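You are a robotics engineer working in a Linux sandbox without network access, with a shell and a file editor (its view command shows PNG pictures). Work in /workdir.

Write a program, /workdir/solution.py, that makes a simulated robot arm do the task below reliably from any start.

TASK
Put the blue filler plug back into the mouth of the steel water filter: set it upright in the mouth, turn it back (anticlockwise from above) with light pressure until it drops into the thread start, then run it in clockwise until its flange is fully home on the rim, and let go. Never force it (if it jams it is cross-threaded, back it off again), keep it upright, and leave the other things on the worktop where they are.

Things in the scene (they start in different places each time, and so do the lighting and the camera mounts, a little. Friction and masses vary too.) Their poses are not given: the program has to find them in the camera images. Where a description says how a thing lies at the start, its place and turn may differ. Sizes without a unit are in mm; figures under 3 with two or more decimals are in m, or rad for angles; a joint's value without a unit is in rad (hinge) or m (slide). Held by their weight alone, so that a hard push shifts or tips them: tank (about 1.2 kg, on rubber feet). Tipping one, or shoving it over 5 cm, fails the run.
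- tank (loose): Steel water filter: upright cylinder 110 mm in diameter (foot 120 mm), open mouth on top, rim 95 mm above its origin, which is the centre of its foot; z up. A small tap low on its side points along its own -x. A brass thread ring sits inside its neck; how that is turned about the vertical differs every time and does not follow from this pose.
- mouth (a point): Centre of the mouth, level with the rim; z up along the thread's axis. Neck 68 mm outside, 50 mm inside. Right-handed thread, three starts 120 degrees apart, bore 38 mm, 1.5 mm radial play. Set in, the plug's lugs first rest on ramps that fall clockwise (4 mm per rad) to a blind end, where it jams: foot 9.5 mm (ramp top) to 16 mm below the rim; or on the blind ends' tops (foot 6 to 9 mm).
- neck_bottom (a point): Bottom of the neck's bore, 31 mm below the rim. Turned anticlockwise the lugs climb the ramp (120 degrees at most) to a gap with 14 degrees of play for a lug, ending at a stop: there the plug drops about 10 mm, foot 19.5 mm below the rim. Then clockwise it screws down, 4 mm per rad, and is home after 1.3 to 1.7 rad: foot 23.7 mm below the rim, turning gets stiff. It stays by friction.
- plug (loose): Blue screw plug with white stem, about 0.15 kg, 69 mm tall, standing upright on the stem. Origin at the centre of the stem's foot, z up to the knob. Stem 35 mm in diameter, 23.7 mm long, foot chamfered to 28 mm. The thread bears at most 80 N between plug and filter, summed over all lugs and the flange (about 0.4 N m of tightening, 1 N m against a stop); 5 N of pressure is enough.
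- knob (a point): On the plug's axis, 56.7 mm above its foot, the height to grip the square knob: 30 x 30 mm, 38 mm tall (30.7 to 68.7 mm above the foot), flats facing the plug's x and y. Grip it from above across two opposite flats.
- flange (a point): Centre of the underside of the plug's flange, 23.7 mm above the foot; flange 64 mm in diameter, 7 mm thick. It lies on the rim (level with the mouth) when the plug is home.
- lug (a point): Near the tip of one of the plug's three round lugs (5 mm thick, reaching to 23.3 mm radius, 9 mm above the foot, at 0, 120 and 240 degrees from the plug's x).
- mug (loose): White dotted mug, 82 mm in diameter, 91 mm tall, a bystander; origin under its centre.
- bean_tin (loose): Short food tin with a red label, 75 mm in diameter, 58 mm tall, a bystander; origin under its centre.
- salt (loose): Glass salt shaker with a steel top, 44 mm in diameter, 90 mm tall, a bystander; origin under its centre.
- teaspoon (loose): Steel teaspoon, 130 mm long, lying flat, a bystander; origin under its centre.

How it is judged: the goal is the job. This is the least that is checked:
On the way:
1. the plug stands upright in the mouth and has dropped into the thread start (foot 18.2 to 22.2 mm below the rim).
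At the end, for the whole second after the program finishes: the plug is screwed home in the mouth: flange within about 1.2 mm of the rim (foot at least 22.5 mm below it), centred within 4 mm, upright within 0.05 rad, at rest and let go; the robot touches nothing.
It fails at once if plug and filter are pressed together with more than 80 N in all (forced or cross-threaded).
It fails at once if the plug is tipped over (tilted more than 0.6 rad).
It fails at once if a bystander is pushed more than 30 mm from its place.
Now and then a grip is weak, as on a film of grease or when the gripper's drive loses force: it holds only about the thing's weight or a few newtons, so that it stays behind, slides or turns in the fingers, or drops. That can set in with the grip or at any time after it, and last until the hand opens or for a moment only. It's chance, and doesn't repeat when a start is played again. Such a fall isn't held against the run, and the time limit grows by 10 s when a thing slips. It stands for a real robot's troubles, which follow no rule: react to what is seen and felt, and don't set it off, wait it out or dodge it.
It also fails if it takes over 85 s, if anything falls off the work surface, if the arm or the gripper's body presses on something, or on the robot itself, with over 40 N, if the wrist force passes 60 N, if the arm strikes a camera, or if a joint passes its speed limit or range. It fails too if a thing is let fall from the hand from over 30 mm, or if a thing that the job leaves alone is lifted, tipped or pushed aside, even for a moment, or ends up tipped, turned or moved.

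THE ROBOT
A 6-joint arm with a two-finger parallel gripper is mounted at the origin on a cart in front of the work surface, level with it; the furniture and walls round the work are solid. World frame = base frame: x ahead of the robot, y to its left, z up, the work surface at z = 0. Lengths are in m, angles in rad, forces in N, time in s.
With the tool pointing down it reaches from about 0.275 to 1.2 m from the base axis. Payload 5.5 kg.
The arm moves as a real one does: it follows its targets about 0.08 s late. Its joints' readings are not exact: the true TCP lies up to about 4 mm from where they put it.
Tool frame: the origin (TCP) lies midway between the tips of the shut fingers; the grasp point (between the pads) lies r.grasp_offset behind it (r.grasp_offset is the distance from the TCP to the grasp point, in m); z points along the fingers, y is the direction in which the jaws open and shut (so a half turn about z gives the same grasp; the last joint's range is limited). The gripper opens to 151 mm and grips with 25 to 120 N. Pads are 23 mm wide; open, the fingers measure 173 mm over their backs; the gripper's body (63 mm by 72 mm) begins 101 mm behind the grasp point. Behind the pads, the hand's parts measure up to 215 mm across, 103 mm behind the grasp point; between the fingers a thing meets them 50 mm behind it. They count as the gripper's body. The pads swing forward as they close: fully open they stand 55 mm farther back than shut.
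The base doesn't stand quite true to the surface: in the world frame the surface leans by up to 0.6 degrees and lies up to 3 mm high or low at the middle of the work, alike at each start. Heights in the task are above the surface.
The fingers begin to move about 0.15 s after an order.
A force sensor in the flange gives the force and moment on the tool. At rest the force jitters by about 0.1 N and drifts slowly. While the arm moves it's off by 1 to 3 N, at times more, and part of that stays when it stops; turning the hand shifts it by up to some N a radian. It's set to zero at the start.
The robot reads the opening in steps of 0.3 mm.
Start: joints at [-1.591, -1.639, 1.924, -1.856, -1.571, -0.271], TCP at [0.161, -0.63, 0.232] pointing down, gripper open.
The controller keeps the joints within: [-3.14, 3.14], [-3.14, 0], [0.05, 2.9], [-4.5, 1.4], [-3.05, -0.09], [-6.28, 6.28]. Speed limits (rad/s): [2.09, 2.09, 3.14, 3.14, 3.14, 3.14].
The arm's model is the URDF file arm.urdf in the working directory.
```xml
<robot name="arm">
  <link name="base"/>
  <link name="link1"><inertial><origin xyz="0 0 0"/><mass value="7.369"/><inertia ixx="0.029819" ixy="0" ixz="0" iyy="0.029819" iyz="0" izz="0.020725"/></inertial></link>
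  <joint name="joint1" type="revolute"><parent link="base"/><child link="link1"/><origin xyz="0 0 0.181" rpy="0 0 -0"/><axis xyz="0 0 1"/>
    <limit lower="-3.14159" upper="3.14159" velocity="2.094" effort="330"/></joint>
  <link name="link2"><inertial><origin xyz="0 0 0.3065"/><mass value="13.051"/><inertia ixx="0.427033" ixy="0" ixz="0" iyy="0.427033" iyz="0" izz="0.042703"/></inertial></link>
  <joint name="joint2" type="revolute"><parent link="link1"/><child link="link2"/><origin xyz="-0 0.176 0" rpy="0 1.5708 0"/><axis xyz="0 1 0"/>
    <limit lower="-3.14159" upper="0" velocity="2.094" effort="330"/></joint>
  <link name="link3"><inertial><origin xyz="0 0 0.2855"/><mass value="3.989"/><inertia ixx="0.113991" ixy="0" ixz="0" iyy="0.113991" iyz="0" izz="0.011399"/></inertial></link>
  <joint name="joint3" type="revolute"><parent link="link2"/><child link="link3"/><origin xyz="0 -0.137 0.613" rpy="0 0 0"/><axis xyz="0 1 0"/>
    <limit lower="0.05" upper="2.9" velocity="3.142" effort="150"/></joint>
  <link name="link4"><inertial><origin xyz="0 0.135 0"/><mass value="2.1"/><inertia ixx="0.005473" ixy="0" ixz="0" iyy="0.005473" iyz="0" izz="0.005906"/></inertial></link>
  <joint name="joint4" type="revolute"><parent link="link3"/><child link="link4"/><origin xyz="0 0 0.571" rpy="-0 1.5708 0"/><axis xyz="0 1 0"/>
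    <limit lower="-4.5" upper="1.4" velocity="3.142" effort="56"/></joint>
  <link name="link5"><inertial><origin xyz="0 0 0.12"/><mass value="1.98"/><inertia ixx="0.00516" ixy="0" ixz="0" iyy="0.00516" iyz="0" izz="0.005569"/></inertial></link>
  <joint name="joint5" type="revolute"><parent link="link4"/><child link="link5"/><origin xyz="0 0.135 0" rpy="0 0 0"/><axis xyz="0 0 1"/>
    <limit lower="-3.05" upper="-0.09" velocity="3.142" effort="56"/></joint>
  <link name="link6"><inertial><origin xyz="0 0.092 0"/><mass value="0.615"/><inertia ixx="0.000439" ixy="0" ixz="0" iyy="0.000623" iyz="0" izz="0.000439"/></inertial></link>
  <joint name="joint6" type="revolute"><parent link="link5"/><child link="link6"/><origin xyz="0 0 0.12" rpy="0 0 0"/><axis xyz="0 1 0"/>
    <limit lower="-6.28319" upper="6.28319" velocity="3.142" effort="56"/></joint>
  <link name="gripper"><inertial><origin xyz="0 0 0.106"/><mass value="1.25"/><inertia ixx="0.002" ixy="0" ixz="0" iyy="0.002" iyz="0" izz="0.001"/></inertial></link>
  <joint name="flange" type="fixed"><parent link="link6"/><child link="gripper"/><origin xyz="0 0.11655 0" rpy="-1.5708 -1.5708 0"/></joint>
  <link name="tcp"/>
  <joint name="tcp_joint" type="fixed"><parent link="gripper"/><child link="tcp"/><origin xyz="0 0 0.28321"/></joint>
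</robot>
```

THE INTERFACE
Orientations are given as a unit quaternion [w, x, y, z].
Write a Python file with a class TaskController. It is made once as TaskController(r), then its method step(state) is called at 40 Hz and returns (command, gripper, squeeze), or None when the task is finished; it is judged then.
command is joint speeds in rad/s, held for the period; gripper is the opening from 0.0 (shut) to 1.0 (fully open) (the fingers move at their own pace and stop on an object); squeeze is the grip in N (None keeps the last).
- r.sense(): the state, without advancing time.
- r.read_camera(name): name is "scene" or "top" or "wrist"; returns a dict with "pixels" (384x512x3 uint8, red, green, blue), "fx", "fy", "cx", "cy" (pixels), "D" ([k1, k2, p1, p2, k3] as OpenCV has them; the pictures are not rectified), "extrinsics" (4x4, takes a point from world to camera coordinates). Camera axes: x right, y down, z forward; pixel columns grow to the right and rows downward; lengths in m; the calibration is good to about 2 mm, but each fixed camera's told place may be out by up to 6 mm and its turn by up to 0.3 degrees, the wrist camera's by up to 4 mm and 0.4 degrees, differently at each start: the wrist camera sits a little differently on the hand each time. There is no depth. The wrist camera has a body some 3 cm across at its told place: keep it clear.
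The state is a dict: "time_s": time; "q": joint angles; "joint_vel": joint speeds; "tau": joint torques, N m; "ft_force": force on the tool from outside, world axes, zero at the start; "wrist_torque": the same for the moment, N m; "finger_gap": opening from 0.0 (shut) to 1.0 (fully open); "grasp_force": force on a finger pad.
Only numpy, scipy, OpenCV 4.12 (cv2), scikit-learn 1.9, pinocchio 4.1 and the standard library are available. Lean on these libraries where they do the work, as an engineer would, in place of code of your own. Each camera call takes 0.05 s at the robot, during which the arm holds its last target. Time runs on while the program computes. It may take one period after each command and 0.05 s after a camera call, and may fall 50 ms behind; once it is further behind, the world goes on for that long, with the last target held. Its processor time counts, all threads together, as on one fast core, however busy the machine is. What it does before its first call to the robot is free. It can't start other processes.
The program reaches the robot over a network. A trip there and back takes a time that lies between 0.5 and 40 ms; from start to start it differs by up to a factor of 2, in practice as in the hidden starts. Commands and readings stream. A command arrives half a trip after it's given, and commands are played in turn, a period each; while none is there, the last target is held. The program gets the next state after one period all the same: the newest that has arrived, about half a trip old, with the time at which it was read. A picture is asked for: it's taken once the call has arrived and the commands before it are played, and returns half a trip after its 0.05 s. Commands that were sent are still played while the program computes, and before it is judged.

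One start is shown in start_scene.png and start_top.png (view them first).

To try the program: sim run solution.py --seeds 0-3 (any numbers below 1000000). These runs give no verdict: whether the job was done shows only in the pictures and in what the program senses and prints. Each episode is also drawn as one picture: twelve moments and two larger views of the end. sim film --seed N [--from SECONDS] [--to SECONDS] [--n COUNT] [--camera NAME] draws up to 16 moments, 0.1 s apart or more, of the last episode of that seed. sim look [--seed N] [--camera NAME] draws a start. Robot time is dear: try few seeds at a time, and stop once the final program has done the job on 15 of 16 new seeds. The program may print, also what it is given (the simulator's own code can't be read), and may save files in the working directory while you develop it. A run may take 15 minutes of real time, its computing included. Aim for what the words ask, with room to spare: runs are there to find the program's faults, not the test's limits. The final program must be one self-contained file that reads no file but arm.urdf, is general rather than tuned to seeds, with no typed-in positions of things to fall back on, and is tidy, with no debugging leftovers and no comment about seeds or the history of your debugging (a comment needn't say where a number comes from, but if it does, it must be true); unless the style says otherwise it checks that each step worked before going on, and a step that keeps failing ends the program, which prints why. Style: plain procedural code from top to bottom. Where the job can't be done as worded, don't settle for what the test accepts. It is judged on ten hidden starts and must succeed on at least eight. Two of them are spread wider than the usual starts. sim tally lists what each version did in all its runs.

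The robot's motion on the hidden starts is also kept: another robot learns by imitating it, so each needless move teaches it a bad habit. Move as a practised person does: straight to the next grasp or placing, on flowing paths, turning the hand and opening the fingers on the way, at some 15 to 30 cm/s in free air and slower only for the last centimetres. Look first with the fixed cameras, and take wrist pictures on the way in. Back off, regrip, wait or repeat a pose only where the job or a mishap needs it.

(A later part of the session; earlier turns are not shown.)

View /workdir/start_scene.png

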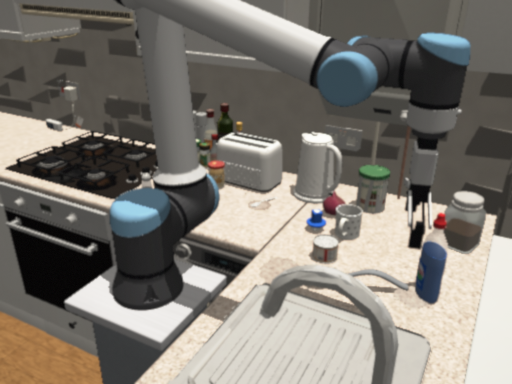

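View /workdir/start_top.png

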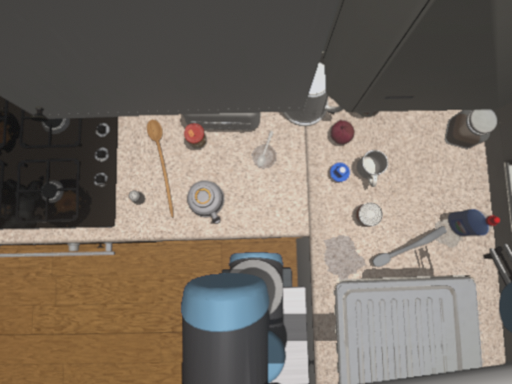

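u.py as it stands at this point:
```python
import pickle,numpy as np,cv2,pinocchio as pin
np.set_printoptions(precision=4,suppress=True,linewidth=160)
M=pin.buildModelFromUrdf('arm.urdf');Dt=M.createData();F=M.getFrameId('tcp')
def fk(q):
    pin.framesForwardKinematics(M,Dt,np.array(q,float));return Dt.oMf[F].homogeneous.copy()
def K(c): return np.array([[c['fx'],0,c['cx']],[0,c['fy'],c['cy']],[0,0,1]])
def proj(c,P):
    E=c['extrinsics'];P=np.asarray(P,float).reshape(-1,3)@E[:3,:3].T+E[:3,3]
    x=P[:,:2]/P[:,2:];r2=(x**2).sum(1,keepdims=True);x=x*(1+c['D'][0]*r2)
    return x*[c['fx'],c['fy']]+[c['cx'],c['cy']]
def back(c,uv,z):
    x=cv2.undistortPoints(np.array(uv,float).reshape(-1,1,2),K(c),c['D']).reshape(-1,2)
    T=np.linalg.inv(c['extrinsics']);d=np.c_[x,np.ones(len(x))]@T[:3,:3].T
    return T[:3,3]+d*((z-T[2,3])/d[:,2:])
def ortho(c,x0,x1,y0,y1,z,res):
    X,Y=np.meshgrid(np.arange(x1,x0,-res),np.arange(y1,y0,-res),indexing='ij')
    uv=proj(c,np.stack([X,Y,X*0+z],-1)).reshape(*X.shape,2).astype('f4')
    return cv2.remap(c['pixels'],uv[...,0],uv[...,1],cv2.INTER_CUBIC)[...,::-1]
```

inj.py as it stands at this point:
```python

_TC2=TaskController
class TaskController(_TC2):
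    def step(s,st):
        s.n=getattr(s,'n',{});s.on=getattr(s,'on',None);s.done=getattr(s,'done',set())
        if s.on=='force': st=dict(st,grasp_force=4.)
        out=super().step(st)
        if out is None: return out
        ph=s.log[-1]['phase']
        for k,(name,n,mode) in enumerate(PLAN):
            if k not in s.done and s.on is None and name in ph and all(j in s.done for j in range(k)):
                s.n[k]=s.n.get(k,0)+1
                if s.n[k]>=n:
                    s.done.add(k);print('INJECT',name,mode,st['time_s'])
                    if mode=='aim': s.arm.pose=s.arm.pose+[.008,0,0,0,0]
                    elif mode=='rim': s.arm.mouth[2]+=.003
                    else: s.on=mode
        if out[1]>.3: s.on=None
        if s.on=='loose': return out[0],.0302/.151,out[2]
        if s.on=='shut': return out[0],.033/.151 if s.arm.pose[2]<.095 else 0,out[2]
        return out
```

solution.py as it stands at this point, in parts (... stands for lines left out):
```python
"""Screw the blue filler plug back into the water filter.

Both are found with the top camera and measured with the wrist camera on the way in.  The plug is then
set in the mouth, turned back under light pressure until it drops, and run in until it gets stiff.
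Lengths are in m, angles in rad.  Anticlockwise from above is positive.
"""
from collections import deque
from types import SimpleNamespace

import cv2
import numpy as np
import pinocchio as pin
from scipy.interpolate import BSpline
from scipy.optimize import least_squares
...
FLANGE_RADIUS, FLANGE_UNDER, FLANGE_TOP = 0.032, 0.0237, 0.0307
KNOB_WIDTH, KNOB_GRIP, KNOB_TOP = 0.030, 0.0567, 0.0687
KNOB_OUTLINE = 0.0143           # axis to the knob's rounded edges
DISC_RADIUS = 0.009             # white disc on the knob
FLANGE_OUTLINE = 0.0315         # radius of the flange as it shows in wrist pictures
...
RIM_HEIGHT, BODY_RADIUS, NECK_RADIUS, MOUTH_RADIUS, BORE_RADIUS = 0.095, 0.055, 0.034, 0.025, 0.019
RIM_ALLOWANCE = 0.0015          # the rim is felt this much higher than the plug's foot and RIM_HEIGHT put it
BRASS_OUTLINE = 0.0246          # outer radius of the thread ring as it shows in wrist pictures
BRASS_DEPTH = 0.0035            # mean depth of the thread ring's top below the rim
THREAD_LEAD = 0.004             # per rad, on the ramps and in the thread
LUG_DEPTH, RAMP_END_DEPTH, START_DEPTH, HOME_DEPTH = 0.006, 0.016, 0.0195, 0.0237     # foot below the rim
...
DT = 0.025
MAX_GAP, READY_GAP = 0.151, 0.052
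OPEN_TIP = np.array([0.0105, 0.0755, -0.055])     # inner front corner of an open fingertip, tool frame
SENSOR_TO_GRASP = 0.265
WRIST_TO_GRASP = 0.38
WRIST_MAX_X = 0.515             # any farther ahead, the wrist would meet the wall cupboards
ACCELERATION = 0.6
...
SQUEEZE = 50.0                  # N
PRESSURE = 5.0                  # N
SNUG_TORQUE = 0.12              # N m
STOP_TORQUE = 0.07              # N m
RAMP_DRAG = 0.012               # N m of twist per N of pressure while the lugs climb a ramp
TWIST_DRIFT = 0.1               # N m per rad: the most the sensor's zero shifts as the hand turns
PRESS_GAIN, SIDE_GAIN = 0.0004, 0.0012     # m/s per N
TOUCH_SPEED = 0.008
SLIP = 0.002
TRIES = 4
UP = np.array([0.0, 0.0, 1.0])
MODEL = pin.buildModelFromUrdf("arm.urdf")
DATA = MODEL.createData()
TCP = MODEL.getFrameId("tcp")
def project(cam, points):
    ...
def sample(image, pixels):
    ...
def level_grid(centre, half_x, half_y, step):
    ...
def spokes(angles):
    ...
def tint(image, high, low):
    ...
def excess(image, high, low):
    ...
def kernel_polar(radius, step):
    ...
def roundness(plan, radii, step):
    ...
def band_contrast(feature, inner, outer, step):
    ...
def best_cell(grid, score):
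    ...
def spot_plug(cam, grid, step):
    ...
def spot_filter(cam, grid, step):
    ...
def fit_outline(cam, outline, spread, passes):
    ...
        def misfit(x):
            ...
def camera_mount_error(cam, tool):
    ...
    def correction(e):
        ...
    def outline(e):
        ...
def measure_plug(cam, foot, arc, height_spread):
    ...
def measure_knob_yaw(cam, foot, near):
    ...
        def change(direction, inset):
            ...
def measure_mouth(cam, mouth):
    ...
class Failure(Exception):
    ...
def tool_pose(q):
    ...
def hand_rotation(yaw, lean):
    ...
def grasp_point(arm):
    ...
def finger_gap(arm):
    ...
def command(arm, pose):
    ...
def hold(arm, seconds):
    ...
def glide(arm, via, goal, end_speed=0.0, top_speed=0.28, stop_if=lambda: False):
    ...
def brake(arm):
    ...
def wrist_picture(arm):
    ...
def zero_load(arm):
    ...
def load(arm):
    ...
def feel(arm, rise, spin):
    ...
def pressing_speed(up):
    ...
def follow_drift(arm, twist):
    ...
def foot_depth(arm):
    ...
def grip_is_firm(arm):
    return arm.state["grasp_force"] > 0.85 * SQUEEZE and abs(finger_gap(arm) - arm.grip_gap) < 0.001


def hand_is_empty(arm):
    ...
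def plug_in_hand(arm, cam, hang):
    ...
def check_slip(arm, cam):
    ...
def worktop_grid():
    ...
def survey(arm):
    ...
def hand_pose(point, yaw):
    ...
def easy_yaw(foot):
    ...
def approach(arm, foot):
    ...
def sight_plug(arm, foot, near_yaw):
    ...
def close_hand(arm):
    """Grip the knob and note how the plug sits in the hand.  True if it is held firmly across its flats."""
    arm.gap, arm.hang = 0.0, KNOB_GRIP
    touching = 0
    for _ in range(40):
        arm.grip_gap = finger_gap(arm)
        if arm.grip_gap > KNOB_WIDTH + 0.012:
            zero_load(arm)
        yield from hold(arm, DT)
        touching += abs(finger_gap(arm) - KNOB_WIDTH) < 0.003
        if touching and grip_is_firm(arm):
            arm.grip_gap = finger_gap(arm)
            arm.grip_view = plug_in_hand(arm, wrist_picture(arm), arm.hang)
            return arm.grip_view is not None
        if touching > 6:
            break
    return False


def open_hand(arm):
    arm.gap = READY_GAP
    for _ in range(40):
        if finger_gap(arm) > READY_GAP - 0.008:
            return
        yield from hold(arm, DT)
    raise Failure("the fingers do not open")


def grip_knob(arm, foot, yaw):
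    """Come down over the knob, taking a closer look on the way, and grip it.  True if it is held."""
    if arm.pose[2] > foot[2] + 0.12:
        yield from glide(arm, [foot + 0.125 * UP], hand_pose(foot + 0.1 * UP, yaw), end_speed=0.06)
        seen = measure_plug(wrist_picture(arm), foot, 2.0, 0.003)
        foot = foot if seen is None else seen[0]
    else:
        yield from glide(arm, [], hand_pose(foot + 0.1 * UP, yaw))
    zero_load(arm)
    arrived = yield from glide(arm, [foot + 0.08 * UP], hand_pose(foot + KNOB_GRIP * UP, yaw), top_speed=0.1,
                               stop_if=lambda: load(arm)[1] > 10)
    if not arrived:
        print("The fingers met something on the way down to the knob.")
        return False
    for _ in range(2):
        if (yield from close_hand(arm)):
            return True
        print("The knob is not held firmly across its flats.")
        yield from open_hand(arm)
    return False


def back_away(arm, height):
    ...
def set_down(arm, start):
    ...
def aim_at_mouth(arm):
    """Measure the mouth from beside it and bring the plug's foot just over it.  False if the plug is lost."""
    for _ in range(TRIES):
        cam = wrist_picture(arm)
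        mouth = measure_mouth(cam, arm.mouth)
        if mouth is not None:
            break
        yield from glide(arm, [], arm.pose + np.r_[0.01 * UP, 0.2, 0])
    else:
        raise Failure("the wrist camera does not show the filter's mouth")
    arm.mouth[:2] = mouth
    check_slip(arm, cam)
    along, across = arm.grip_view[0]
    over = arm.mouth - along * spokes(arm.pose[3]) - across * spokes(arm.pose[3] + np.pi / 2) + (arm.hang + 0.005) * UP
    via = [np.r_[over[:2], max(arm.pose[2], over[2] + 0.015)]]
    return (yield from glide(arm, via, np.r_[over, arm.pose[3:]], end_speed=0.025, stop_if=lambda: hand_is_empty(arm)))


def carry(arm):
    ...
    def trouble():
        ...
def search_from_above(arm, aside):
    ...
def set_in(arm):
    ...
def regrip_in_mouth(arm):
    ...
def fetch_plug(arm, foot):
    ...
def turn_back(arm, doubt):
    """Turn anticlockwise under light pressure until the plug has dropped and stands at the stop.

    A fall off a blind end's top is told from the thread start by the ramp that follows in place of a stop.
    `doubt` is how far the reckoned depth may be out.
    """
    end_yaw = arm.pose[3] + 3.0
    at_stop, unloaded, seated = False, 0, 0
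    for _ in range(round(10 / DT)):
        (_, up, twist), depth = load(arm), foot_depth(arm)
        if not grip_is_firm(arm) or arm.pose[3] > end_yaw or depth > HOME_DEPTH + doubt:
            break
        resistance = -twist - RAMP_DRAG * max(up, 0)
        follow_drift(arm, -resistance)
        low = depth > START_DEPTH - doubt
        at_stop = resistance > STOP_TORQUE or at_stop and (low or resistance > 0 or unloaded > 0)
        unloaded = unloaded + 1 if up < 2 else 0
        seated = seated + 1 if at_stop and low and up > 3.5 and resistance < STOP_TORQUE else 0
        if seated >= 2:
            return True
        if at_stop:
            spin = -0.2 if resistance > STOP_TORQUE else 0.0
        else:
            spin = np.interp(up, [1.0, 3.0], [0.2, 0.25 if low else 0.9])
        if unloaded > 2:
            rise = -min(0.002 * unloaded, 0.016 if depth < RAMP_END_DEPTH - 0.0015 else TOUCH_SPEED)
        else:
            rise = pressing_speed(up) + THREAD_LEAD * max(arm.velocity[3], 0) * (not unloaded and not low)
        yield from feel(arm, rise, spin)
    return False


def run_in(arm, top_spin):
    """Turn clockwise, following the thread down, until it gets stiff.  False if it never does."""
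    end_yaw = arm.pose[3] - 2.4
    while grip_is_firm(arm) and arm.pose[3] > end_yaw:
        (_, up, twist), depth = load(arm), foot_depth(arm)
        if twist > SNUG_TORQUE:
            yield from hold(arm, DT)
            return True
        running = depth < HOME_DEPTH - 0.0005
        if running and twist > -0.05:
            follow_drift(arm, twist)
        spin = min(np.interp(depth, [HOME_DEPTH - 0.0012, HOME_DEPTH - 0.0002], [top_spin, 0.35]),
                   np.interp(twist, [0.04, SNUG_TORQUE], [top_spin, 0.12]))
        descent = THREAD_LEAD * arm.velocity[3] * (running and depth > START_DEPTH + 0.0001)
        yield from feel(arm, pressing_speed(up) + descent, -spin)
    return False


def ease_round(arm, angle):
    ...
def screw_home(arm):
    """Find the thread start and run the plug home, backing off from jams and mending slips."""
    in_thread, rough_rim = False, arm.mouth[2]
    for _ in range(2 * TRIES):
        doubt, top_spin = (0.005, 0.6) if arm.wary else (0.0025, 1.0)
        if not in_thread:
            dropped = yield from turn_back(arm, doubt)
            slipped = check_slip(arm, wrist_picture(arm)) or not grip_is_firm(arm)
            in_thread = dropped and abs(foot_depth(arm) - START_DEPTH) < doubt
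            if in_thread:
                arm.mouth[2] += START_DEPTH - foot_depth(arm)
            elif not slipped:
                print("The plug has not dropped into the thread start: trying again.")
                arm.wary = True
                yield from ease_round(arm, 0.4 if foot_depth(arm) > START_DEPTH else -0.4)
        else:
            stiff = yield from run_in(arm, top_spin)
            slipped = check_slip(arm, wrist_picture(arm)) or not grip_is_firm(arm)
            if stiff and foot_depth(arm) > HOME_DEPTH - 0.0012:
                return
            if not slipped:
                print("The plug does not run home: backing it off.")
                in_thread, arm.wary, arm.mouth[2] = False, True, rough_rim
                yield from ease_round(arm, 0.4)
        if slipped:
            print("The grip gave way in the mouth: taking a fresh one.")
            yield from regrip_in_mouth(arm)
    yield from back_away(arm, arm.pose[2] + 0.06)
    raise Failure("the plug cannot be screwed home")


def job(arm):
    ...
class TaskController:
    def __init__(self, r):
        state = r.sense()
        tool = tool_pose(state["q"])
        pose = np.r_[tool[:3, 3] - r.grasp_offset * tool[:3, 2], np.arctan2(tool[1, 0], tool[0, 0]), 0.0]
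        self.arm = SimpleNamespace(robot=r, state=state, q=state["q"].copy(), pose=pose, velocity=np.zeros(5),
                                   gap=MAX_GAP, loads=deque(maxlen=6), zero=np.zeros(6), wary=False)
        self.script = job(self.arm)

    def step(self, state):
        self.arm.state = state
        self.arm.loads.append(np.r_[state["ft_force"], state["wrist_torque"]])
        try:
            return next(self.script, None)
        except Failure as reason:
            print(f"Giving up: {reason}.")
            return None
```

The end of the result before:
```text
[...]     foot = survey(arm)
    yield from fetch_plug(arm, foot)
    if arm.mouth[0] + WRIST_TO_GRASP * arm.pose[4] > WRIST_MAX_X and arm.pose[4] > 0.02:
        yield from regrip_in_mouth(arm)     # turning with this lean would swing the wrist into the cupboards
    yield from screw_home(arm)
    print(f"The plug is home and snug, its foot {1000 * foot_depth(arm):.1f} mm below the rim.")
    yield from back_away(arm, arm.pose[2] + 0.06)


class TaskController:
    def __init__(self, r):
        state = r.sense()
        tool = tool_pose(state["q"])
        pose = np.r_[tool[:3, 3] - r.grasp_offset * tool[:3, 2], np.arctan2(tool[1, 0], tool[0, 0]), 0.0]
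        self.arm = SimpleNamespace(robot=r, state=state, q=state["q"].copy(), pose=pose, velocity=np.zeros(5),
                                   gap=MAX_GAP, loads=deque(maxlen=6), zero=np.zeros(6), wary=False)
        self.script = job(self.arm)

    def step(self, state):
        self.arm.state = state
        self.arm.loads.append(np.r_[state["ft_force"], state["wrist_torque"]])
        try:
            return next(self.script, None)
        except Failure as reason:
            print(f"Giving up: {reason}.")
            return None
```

```bash
cd /workdir; python3 - <<'E'
s=open('solution.py').read()
def rep(a,b):
    global s
    assert s.count(a)==1,a
    s=s.replace(a,b)
rep("abs(finger_gap(arm) - arm.grip_gap) < 0.001","finger_gap(arm) < arm.grip_gap + 0.001")
rep('''        arm.grip_gap = finger_gap(arm)
        if arm.grip_gap > KNOB_WIDTH + 0.012:
            zero_load(arm)
        yield from hold(arm, DT)
        touching += abs(finger_gap(arm) - KNOB_WIDTH) < 0.003
        if touching and grip_is_firm(arm):
            arm.grip_gap = finger_gap(arm)
''','''        yield from hold(arm, DT)
        arm.grip_gap = finger_gap(arm)
        if arm.grip_gap > KNOB_WIDTH + 0.012:
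            zero_load(arm)
        on_flats = abs(arm.grip_gap - KNOB_WIDTH) < 0.003
        touching += on_flats
        if on_flats and grip_is_firm(arm):
''')
rep("    `doubt` is how far the reckoned depth may be out.\n","    `doubt` is how far the reckoned depth may be out.  False if it does not drop, None if the grip weakens.\n")
rep('''        if not grip_is_firm(arm) or arm.pose[3] > end_yaw or depth''','''        if not grip_is_firm(arm):
            return None
        if arm.pose[3] > end_yaw or depth''')
rep("depth < RAMP_END_DEPTH - 0.0015 else","depth < RAMP_END_DEPTH - 0.003 else")
rep('''until it gets stiff.  False if it never does."""''','''until it gets stiff.

    False if it never does, None if the grip weakens.
    """''')
rep('''    while grip_is_firm(arm) and arm.pose[3] > end_yaw:
''','''    while arm.pose[3] > end_yaw:
        if not grip_is_firm(arm):
            return None
''')
rep("            elif not slipped:\n","            elif dropped is not None and not slipped:\n")
rep("            if not slipped:\n","            if stiff is not None and not slipped:\n")
rep("hand_pose(foot + 0.1 * UP, yaw), end_speed=0.06)","hand_pose(foot + 0.1 * UP, yaw), end_speed=0.07, top_speed=0.16)")
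rep('''    return (yield from glide(arm, via, np.r_[over, arm.pose[3:]], end_speed=0.025, stop_if=lambda: hand_is_empty(arm)))''','''    return (yield from glide(arm, via, np.r_[over, arm.pose[3:]], end_speed=0.025, top_speed=0.16,
                             stop_if=lambda: hand_is_empty(arm)))''')
rep("        yield from glide(arm, [foot + 0.125 * UP], hand_pose(foot + 0.1 * UP, yaw), end_speed=0.07, top_speed=0.16)","        yield from glide(arm, [foot + 0.125 * UP], above, end_speed=0.07, top_speed=0.16)")
rep("        yield from glide(arm, [], hand_pose(foot + 0.1 * UP, yaw))","        yield from glide(arm, [], above)")
rep("    if arm.pose[2] > foot[2] + 0.12:","    above = hand_pose(foot + 0.1 * UP, yaw)\n    if arm.pose[2] > foot[2] + 0.12:")
a=s.index("        self.arm = SimpleNamespace");b=s.index("        self.script")
s=s[:a]+'''        self.arm = SimpleNamespace(
            robot=r, state=state,
            q=state["q"].copy(), pose=pose, velocity=np.zeros(5), gap=MAX_GAP,      # what has been commanded
            loads=deque(maxlen=6), zero=np.zeros(6),        # latest wrenches, and the sensor's zero
            told_mount=None, true_mount=None,               # tool frame to wrist camera frame
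            mouth=None,                                     # centre of the filter's mouth
            hang=KNOB_GRIP, grip_gap=0.0, grip_view=None,   # foot below the grasp point; the grip as it was taken
            wary=False)                                     # after a mishap: trust depths less, turn slower
'''+s[b:]
open('solution.py','w').write(s)
E
(cat solution.py logw.py; cat <<'E'
_t1=turn_back
def turn_back(arm,db):
    if arm.wary: return (yield from _t1(arm,db))
    for c in _t1(arm,db):
        if foot_depth(arm)>.0135 and load(arm)[1]>4: arm.mouth[2]+=.004;print('FAKE drop');return True
        yield c
E
) > i1.py; sim run i1.py --seeds 34-34 | grep -v drawn
(cat solution.py logw.py inj.py; echo "PLAN=[('turn_back',12,'force'),('run_in',30,'force')]") | sed "s/if s.on=='force': st=dict(st,grasp_force=4.)/if s.on=='force': st=dict(st,grasp_force=4.);s.on=None/" > i2.py;  sim run i2.py --seeds 36-36 | grep -v drawn; sed -n 1,60p solution.py; awk 'length>120' solution.py; python3 pl.py 1778:7:20
```

View /workdir/m.png

```text
seed 34: ran (18.71 s)
  peaks (forces smoothed over 0.04 s; joint_speed as a share of its limit): {'wrist_N': 8.18, 'joint_speed': 0.46}
  printed:
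    FAKE drop
     in True t=8.7 depth 19.5->20.0 turn 0.21 hang 56.6
    The plug does not run home: backing it off.
     back True t=12.8 depth 13.9->19.6 turn 1.32 lean 0.00 [0.4358 0.0756 0.0953]
     in True t=16.4 depth 19.5->23.6 turn 1.75 hang 56.8
    The plug is home and snug, its foot 23.5 mm below the rim.
     release twist 0.15 after -0.00
    d/r_1778.pkl
1 run
seed 36: ran (23.42 s)
  peaks (forces smoothed over 0.04 s; joint_speed as a share of its limit): {'wrist_N': 8.43, 'joint_speed': 0.33}
  printed:
    INJECT turn_back force 7.7083
     back None t=7.7 depth 8.3->9.2 turn 0.10 lean 0.00 [0.4182 0.1299 0.0949]
    The grip gave way in the mouth: taking a fresh one.
     release twist 0.01 after -0.01
     back True t=13.3 depth 14.6->19.3 turn 1.67 lean 0.00 [0.4182 0.1299 0.0949]
    INJECT run_in force 14.0333
     in None t=14.1 depth 19.5->19.4 turn 0.42 hang 56.8
    The grip gave way in the mouth: taking a fresh one.
     release twist -0.02 after -0.03
     in None t=16.4 depth 21.0->21.1 turn 0.09 hang 56.7
    The grip gave way in the mouth: taking a fresh one.
     release twist 0.01 after -0.00
     in True t=21.1 depth 21.0->24.0 turn 1.10 hang 56.7
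    The plug is home and snug, its foot 24.1 mm below the rim.
     release twist 0.14 after -0.01
    d/r_89236.pkl
1 run
"""Screw the blue filler plug back into the water filter.

Both are found with the top camera and measured with the wrist camera on the way in.  The plug is then
set in the mouth, turned back under light pressure until it drops, and run in until it gets stiff.
Lengths are in m, angles in rad.  Anticlockwise from above is positive.
"""
from collections import deque
from types import SimpleNamespace

import cv2
import numpy as np
import pinocchio as pin
from scipy.interpolate import BSpline
from scipy.optimize import least_squares

cv2.setNumThreads(1)

# The plug, heights above its foot
FLANGE_RADIUS, FLANGE_UNDER, FLANGE_TOP = 0.032, 0.0237, 0.0307
KNOB_WIDTH, KNOB_GRIP, KNOB_TOP = 0.030, 0.0567, 0.0687
KNOB_OUTLINE = 0.0143           # axis to the knob's rounded edges
DISC_RADIUS = 0.009             # white disc on the knob
FLANGE_OUTLINE = 0.0315         # radius of the flange as it shows in wrist pictures

# The filter
RIM_HEIGHT, BODY_RADIUS, NECK_RADIUS, MOUTH_RADIUS, BORE_RADIUS = 0.095, 0.055, 0.034, 0.025, 0.019
RIM_ALLOWANCE = 0.0015          # the rim is felt this much higher than the plug's foot and RIM_HEIGHT put it
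BRASS_OUTLINE = 0.0246          # outer radius of the thread ring as it shows in wrist pictures
BRASS_DEPTH = 0.0035            # mean depth of the thread ring's top below the rim
THREAD_LEAD = 0.004             # per rad, on the ramps and in the thread
LUG_DEPTH, RAMP_END_DEPTH, START_DEPTH, HOME_DEPTH = 0.006, 0.016, 0.0195, 0.0237     # foot below the rim

# The robot
DT = 0.025
MAX_GAP, READY_GAP = 0.151, 0.052
OPEN_TIP = np.array([0.0105, 0.0755, -0.055])     # inner front corner of an open fingertip, tool frame
SENSOR_TO_GRASP = 0.265
WRIST_TO_GRASP = 0.38
WRIST_MAX_X = 0.515             # any farther ahead, the wrist would meet the wall cupboards
ACCELERATION = 0.6

# Handling
SQUEEZE = 50.0                  # N
PRESSURE = 5.0                  # N
SNUG_TORQUE = 0.12              # N m
STOP_TORQUE = 0.07              # N m
RAMP_DRAG = 0.012               # N m of twist per N of pressure while the lugs climb a ramp
TWIST_DRIFT = 0.1               # N m per rad: the most the sensor's zero shifts as the hand turns
PRESS_GAIN, SIDE_GAIN = 0.0004, 0.0012     # m/s per N
TOUCH_SPEED = 0.008
SLIP = 0.002
TRIES = 4

UP = np.array([0.0, 0.0, 1.0])
MODEL = pin.buildModelFromUrdf("arm.urdf")
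DATA = MODEL.createData()
TCP = MODEL.getFrameId("tcp")


# ---------------------------------------------------------------- pictures
```

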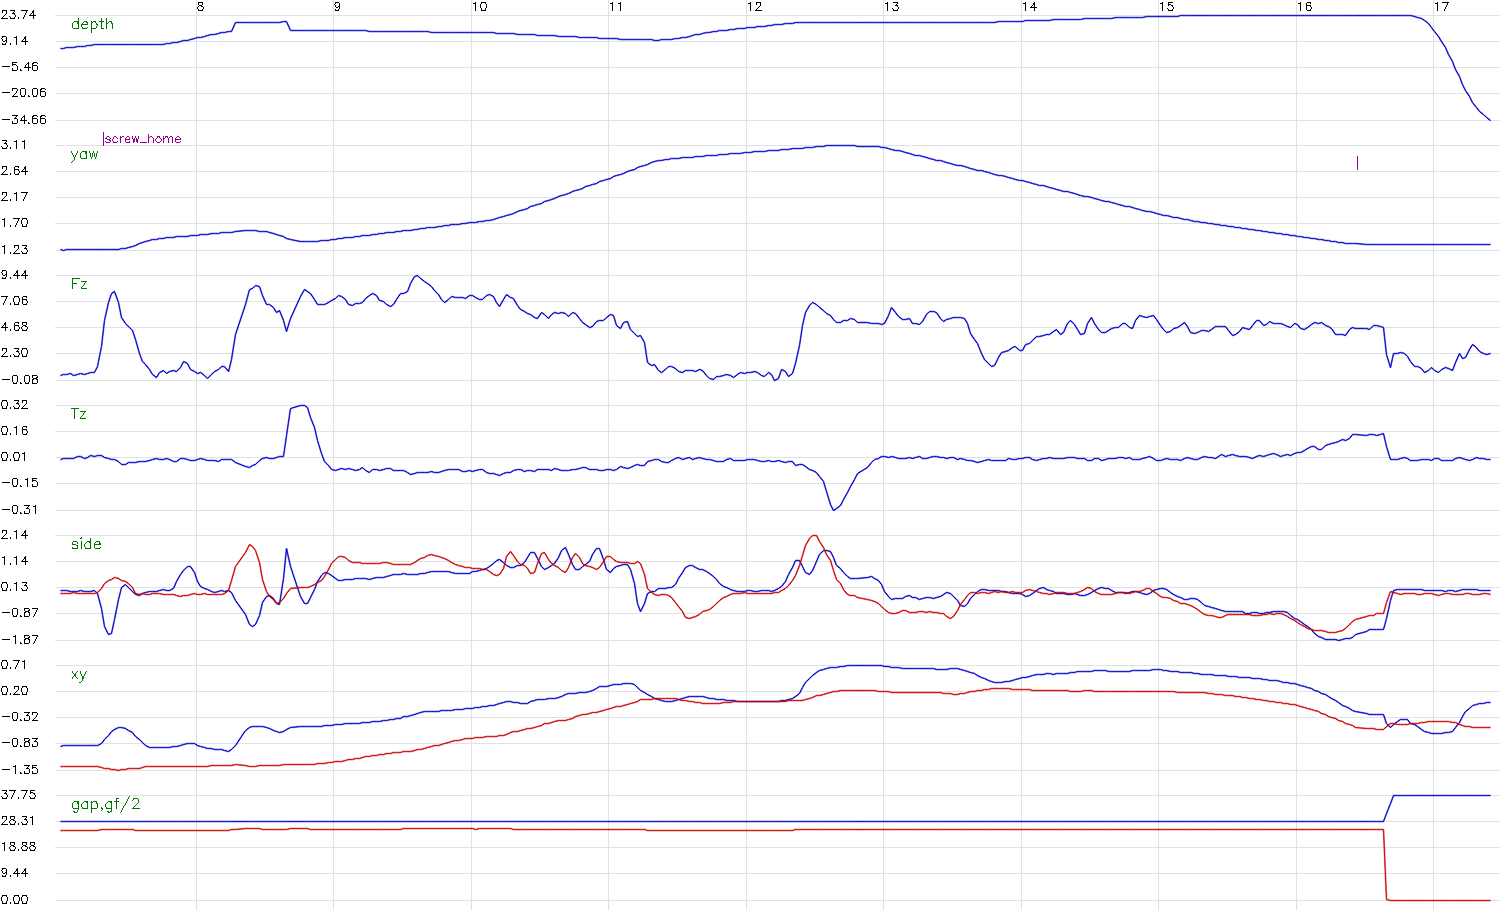

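```bash
cd /workdir; python3 -c "
from u import *
L=pickle.load(open(f'd/r_89236.pkl','rb'))['log']
for l in L:
  if 15.95<l['time_s']<16.75: print(round(l['time_s'],2),l['phase'][11:],round(l['finger_gap']*151,1),round(l['grasp_force'],1),l['load'].round(2))
"; python3 - <<'E'
s=open('solution.py').read()
def rep(a,b):
    global s
    assert s.count(a)==1,a
    s=s.replace(a,b)
rep("  False if it does not drop, None if the grip weakens.\n","  False if it does not drop or the grip weakens.\n")
rep('''        if not grip_is_firm(arm):
            return None
        if arm.pose[3] > end_yaw or depth''','''        if not grip_is_firm(arm) or arm.pose[3] > end_yaw or depth''')
rep('''until it gets stiff.

    False if it never does, None if the grip weakens.
    """''','''until it gets stiff.  False if it does not or the grip weakens."""''')
rep('''    while arm.pose[3] > end_yaw:
        if not grip_is_firm(arm):
            return None
''','''    while grip_is_firm(arm) and arm.pose[3] > end_yaw:
''')
rep("elif dropped is not None and not slipped","elif not slipped");rep("if stiff is not None and not slipped","if not slipped")
open('solution.py','w').write(s)
E
```

```text
15.96 regrip_in_mouth/grip_knob/close_hand/hold 52.1 0.0 [-0.02 -0.01  0.14  0.01]
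15.98 regrip_in_mouth/grip_knob/close_hand/hold 52.1 0.0 [ 0.02 -0.03  0.33  0.  ]
16.01 regrip_in_mouth/grip_knob/close_hand/hold 52.1 0.0 [ 0.02 -0.01  0.44  0.  ]
16.03 regrip_in_mouth/grip_knob/close_hand/hold 49.3 0.0 [0.02 0.02 0.42 0.  ]
16.06 regrip_in_mouth/grip_knob/close_hand/hold 45.7 0.0 [0.03 0.02 0.21 0.  ]
16.08 regrip_in_mouth/grip_knob/close_hand/hold 41.7 0.0 [-0.01  0.   -0.05  0.  ]
16.11 regrip_in_mouth/grip_knob/close_hand/hold 37.7 0.0 [-0.01  0.01 -0.01 -0.  ]
16.13 regrip_in_mouth/grip_knob/close_hand/hold 33.7 0.0 [ 0.01 -0.    0.07  0.  ]
16.16 regrip_in_mouth/grip_knob/close_hand/hold 29.7 6.2 [-0.45 -0.1   1.99 -0.01]
16.18 run_in/run_in/feel 28.5 50.6 [-1.2   0.67  5.02 -0.04]
16.27 run_in/run_in/feel 28.5 50.4 [-0.77  1.33  4.83 -0.03]
16.29 run_in/run_in/feel 28.5 50.4 [ 0.01  1.1   3.72 -0.03]
16.32 run_in/run_in/feel 28.5 50.4 [ 0.13  0.95  3.7  -0.01]
16.34 run_in/run_in/feel 28.5 50.4 [0.2  0.56 3.41 0.01]
16.37 run_in/run_in/feel 28.5 50.4 [0.12 0.12 3.66 0.01]
16.39 run_in/run_in/feel 28.5 50.4 [ 0.04 -0.14  4.16 -0.  ]
16.42 run_in/run_in/feel 28.5 50.4 [ 0.08 -0.28  4.13  0.  ]
16.44 regrip_in_mouth 29.1 33.2 [ 0.19 -0.23  2.51  0.01]
16.52 regrip_in_mouth 29.4 22.8 [ 0.14 -0.13  1.43 -0.01]
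16.54 regrip_in_mouth 29.4 22.5 [-0.02 -0.13  1.71 -0.02]
16.57 regrip_in_mouth 29.4 22.4 [-0.07 -0.15  1.8  -0.01]
16.59 regrip_in_mouth 29.4 22.4 [-0.07 -0.13  2.06 -0.01]
16.62 regrip_in_mouth 29.4 22.4 [-0.08 -0.12  2.11  0.  ]
16.64 regrip_in_mouth 29.4 22.3 [-0.08 -0.17  2.05  0.  ]
16.67 regrip_in_mouth 31.9 0.0 [-0.08 -0.09  0.92 -0.  ]
16.69 regrip_in_mouth 35.8 0.0 [-0.09 -0.   -0.16 -0.01]
16.72 regrip_in_mouth 39.5 0.0 [-0.05  0.01 -0.09 -0.  ]
16.74 regrip_in_mouth 43.8 0.0 [-0.03  0.04  0.15 -0.01]
```

```bash
cd /workdir; awk 'length>120' solution.py; sim run solution.py --seeds 300-307 | tee f1.txt | grep -v "drawn\|printed"
```

```text
seed 300: ran (17.29 s)
  peaks (forces smoothed over 0.04 s; joint_speed as a share of its limit): {'wrist_N': 9.69, 'joint_speed': 0.34}
    The grip gave way as the plug was lifted.
    The plug is home and snug, its foot 23.4 mm below the rim.
seed 301: ran (16.11 s)
  peaks (forces smoothed over 0.04 s; joint_speed as a share of its limit): {'wrist_N': 7.51, 'joint_speed': 0.37}
    The plug is home and snug, its foot 23.6 mm below the rim.
seed 302: ran (15.78 s)
  peaks (forces smoothed over 0.04 s; joint_speed as a share of its limit): {'wrist_N': 7.48, 'joint_speed': 0.49}
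    The plug is home and snug, its foot 23.5 mm below the rim.
seed 303: ran (14.76 s)
  peaks (forces smoothed over 0.04 s; joint_speed as a share of its limit): {'wrist_N': 6.68, 'joint_speed': 0.44}
    The plug is home and snug, its foot 23.7 mm below the rim.
seed 304: ran (15.13 s)
  peaks (forces smoothed over 0.04 s; joint_speed as a share of its limit): {'wrist_N': 8.32, 'joint_speed': 0.48}
    The plug is home and snug, its foot 23.7 mm below the rim.
seed 305: ran (16.56 s)
  peaks (forces smoothed over 0.04 s; joint_speed as a share of its limit): {'wrist_N': 10.04, 'joint_speed': 0.44}
    The plug is home and snug, its foot 23.7 mm below the rim.
seed 306: ran (14.98 s)
  peaks (forces smoothed over 0.04 s; joint_speed as a share of its limit): {'wrist_N': 7.7, 'joint_speed': 0.54}
    The plug is home and snug, its foot 23.5 mm below the rim.
seed 307: ran (14.16 s)
  peaks (forces smoothed over 0.04 s; joint_speed as a share of its limit): {'wrist_N': 8.93, 'joint_speed': 0.33}
    The plug is home and snug, its foot 23.7 mm below the rim.
8 run
```

```bash
cd /workdir; sim run solution.py --seeds 308-315 | tee f2.txt | grep -v "drawn\|printed"; python3 -c "
import cv2,numpy as np,re
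fs=re.findall(r'picture: (\S+)',open('f1.txt').read()+open('f2.txt').read())
im=[cv2.imread(f) for f in fs]
o=[np.hstack([i[760:980,190:410],cv2.resize(i[780:1020,720:1100],(348,220))[:,:310]]) for i in im];o+=[o[0]*0]*2
cv2.imwrite('m.png',np.vstack([np.hstack(o[3*i:3*i+3]) for i in range(6)]));print(fs[0])"
```

View /workdir/m.png

```text
seed 308: ran (15.51 s)
  peaks (forces smoothed over 0.04 s; joint_speed as a share of its limit): {'wrist_N': 7.71, 'joint_speed': 0.42}
    The plug is home and snug, its foot 23.5 mm below the rim.
seed 309: ran (15.61 s)
  peaks (forces smoothed over 0.04 s; joint_speed as a share of its limit): {'wrist_N': 9.01, 'joint_speed': 0.48}
    The plug is home and snug, its foot 23.5 mm below the rim.
seed 310: ran (18.89 s)
  peaks (forces smoothed over 0.04 s; joint_speed as a share of its limit): {'wrist_N': 10.65, 'joint_speed': 0.32}
    The grip gave way as the plug was lifted.
    The plug is home and snug, its foot 23.7 mm below the rim.
seed 311: ran (15.41 s)
  peaks (forces smoothed over 0.04 s; joint_speed as a share of its limit): {'wrist_N': 7.92, 'joint_speed': 0.35}
    The plug is home and snug, its foot 23.6 mm below the rim.
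seed 312: ran (15.63 s)
  peaks (forces smoothed over 0.04 s; joint_speed as a share of its limit): {'wrist_N': 7.77, 'joint_speed': 0.38}
    The plug is home and snug, its foot 23.5 mm below the rim.
seed 313: ran (14.06 s)
  peaks (forces smoothed over 0.04 s; joint_speed as a share of its limit): {'wrist_N': 8.03, 'joint_speed': 0.32}
    The plug is home and snug, its foot 23.7 mm below the rim.
seed 314: ran (18.14 s)
  peaks (forces smoothed over 0.04 s; joint_speed as a share of its limit): {'wrist_N': 8.33, 'joint_speed': 0.42}
    The grip gave way as the plug was lifted.
    The plug is home and snug, its foot 23.6 mm below the rim.
seed 315: ran (14.83 s)
  peaks (forces smoothed over 0.04 s; joint_speed as a share of its limit): {'wrist_N': 8.45, 'joint_speed': 0.41}
    The plug is home and snug, its foot 23.7 mm below the rim.
8 run
/workdir/pics/film_48_300.png
```

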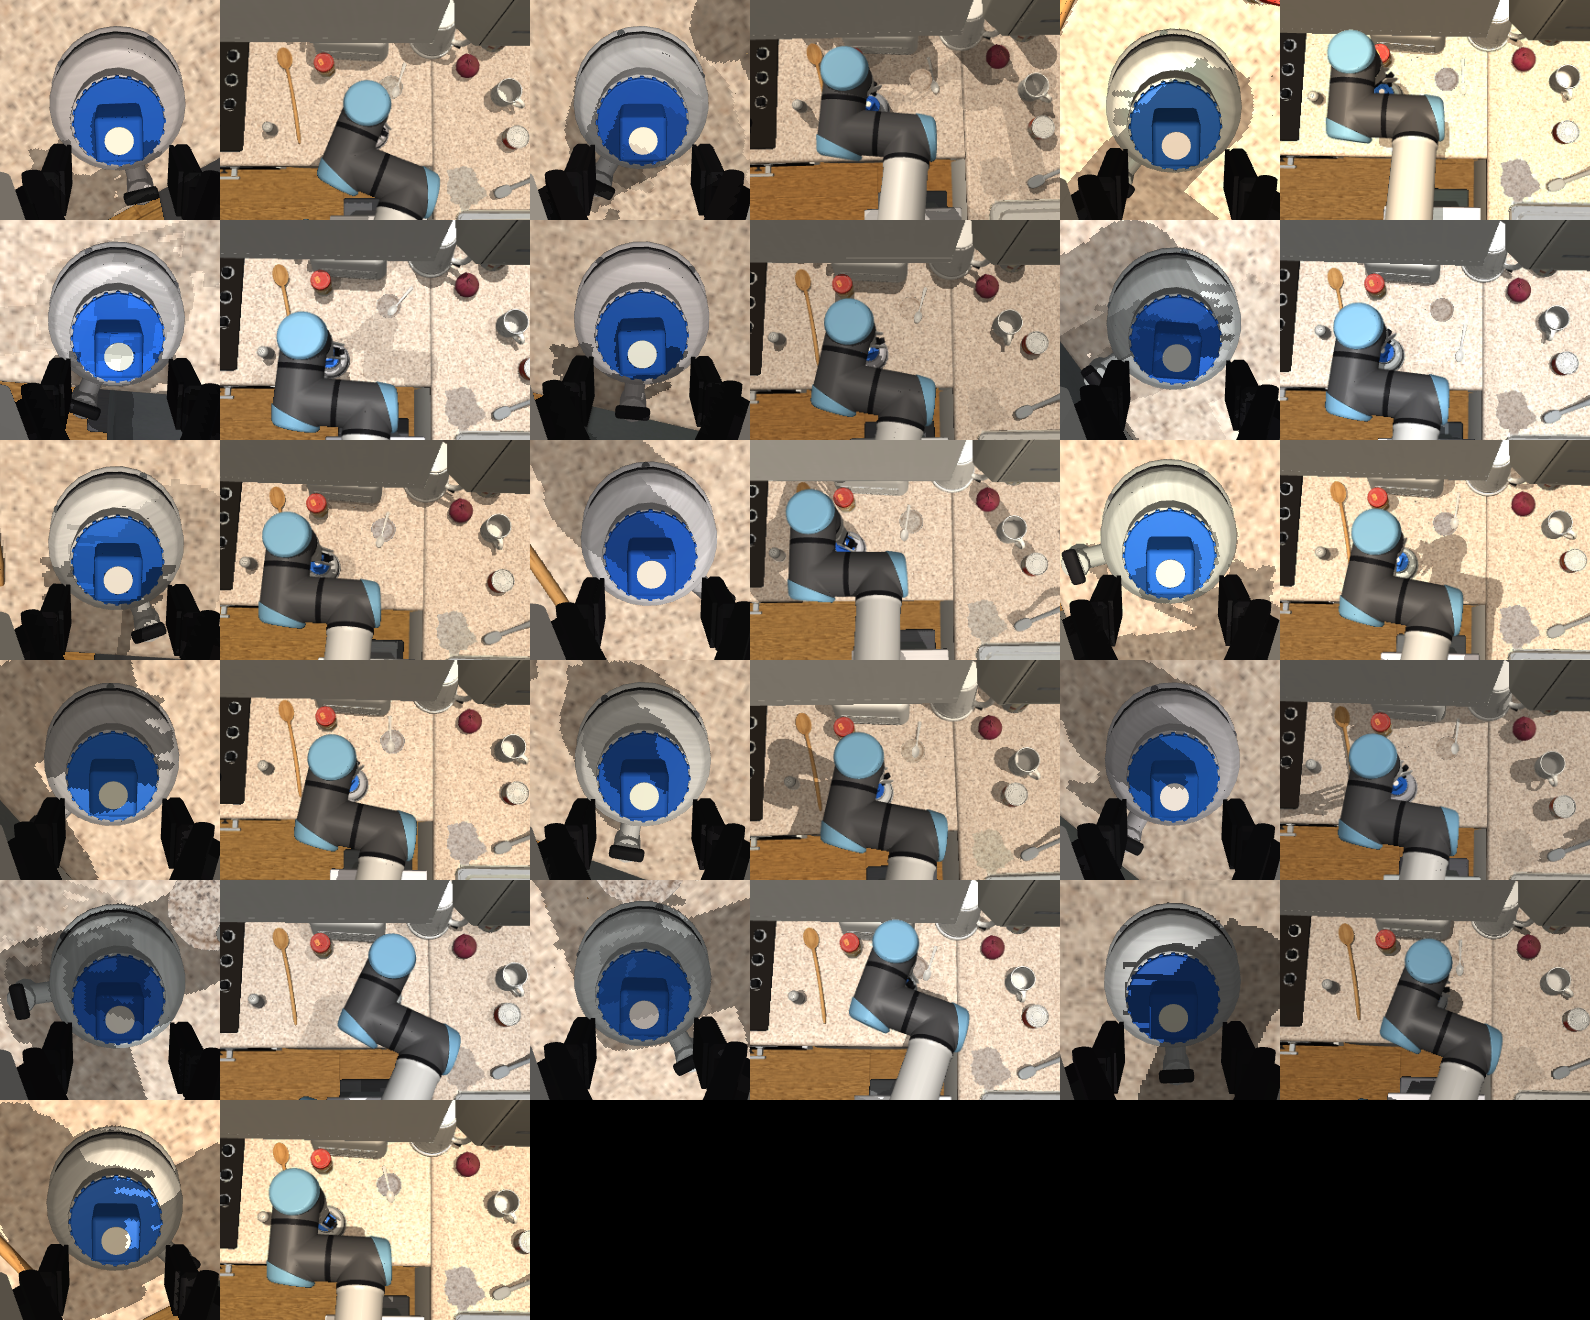

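```bash
cd /workdir; python3 - <<'E'
import re,ast
s=open('solution.py').read();t=ast.parse(s)
names=[n.name for n in t.body if isinstance(n,ast.FunctionDef)]+list(set(re.findall(r'\b[A-Z][A-Z_]{2,}\b',s)))
print('used once:',[n for n in names if len(re.findall(r'\b'+n+r'\b',s))<2], len(s.splitlines()))
print(re.findall(r'.*(?:seed|debug|if False|open\().*',s))
E
sim tally | tail -30
```

```text
used once: ['LOCAL_WORLD_ALIGNED', 'INTER_LINEAR'] 776
[]
versions 1-5: 14 runs
version 6, dev.py: 2 runs, on seeds 0-1; peak wrist force 9 N, highest fall 0 mm, largest shift of a thing to be left alone 0 mm
version 7, dev.py: 4 runs, on seeds 2-5; peak wrist force 35 N, highest fall 0 mm, largest shift of a thing to be left alone 0 mm
version 8, dev.py: 4 runs, on seeds 2-3,137,151; peak wrist force 9 N, highest fall 0 mm, largest shift of a thing to be left alone 0 mm
version 9, dev.py: 2 runs, on seeds 137,202; peak wrist force 8 N, highest fall 0 mm, largest shift of a thing to be left alone 0 mm
version 10, i1.py: 1 runs, on seeds 6; peak wrist force 11 N, highest fall 0 mm, largest shift of a thing to be left alone 0 mm
version 11, i2.py: 1 runs, on seeds 7; peak wrist force 10 N, highest fall 0 mm, largest shift of a thing to be left alone 0 mm
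version 12, dev.py: 8 runs, on seeds 30-37; peak wrist force 12 N, highest fall 0 mm, largest shift of a thing to be left alone 0 mm
version 13, dev.py: 1 runs, on seeds 30; peak wrist force 8 N, highest fall 0 mm, largest shift of a thing to be left alone 0 mm
version 14, i1.py: 1 runs, on seeds 32; peak wrist force 7 N, highest fall 0 mm, largest shift of a thing to be left alone 0 mm
version 15, i1.py: 1 runs, on seeds 34; peak wrist force 8 N, highest fall 0 mm, largest shift of a thing to be left alone 0 mm
version 16, i2.py: 1 runs, on seeds 36; peak wrist force 8 N, highest fall 1 mm, largest shift of a thing to be left alone 0 mm
version 17, solution.py as it stands: 16 runs, on seeds 300-315; peak wrist force 11 N, highest fall 0 mm, largest shift of a thing to be left alone 0 mm
```

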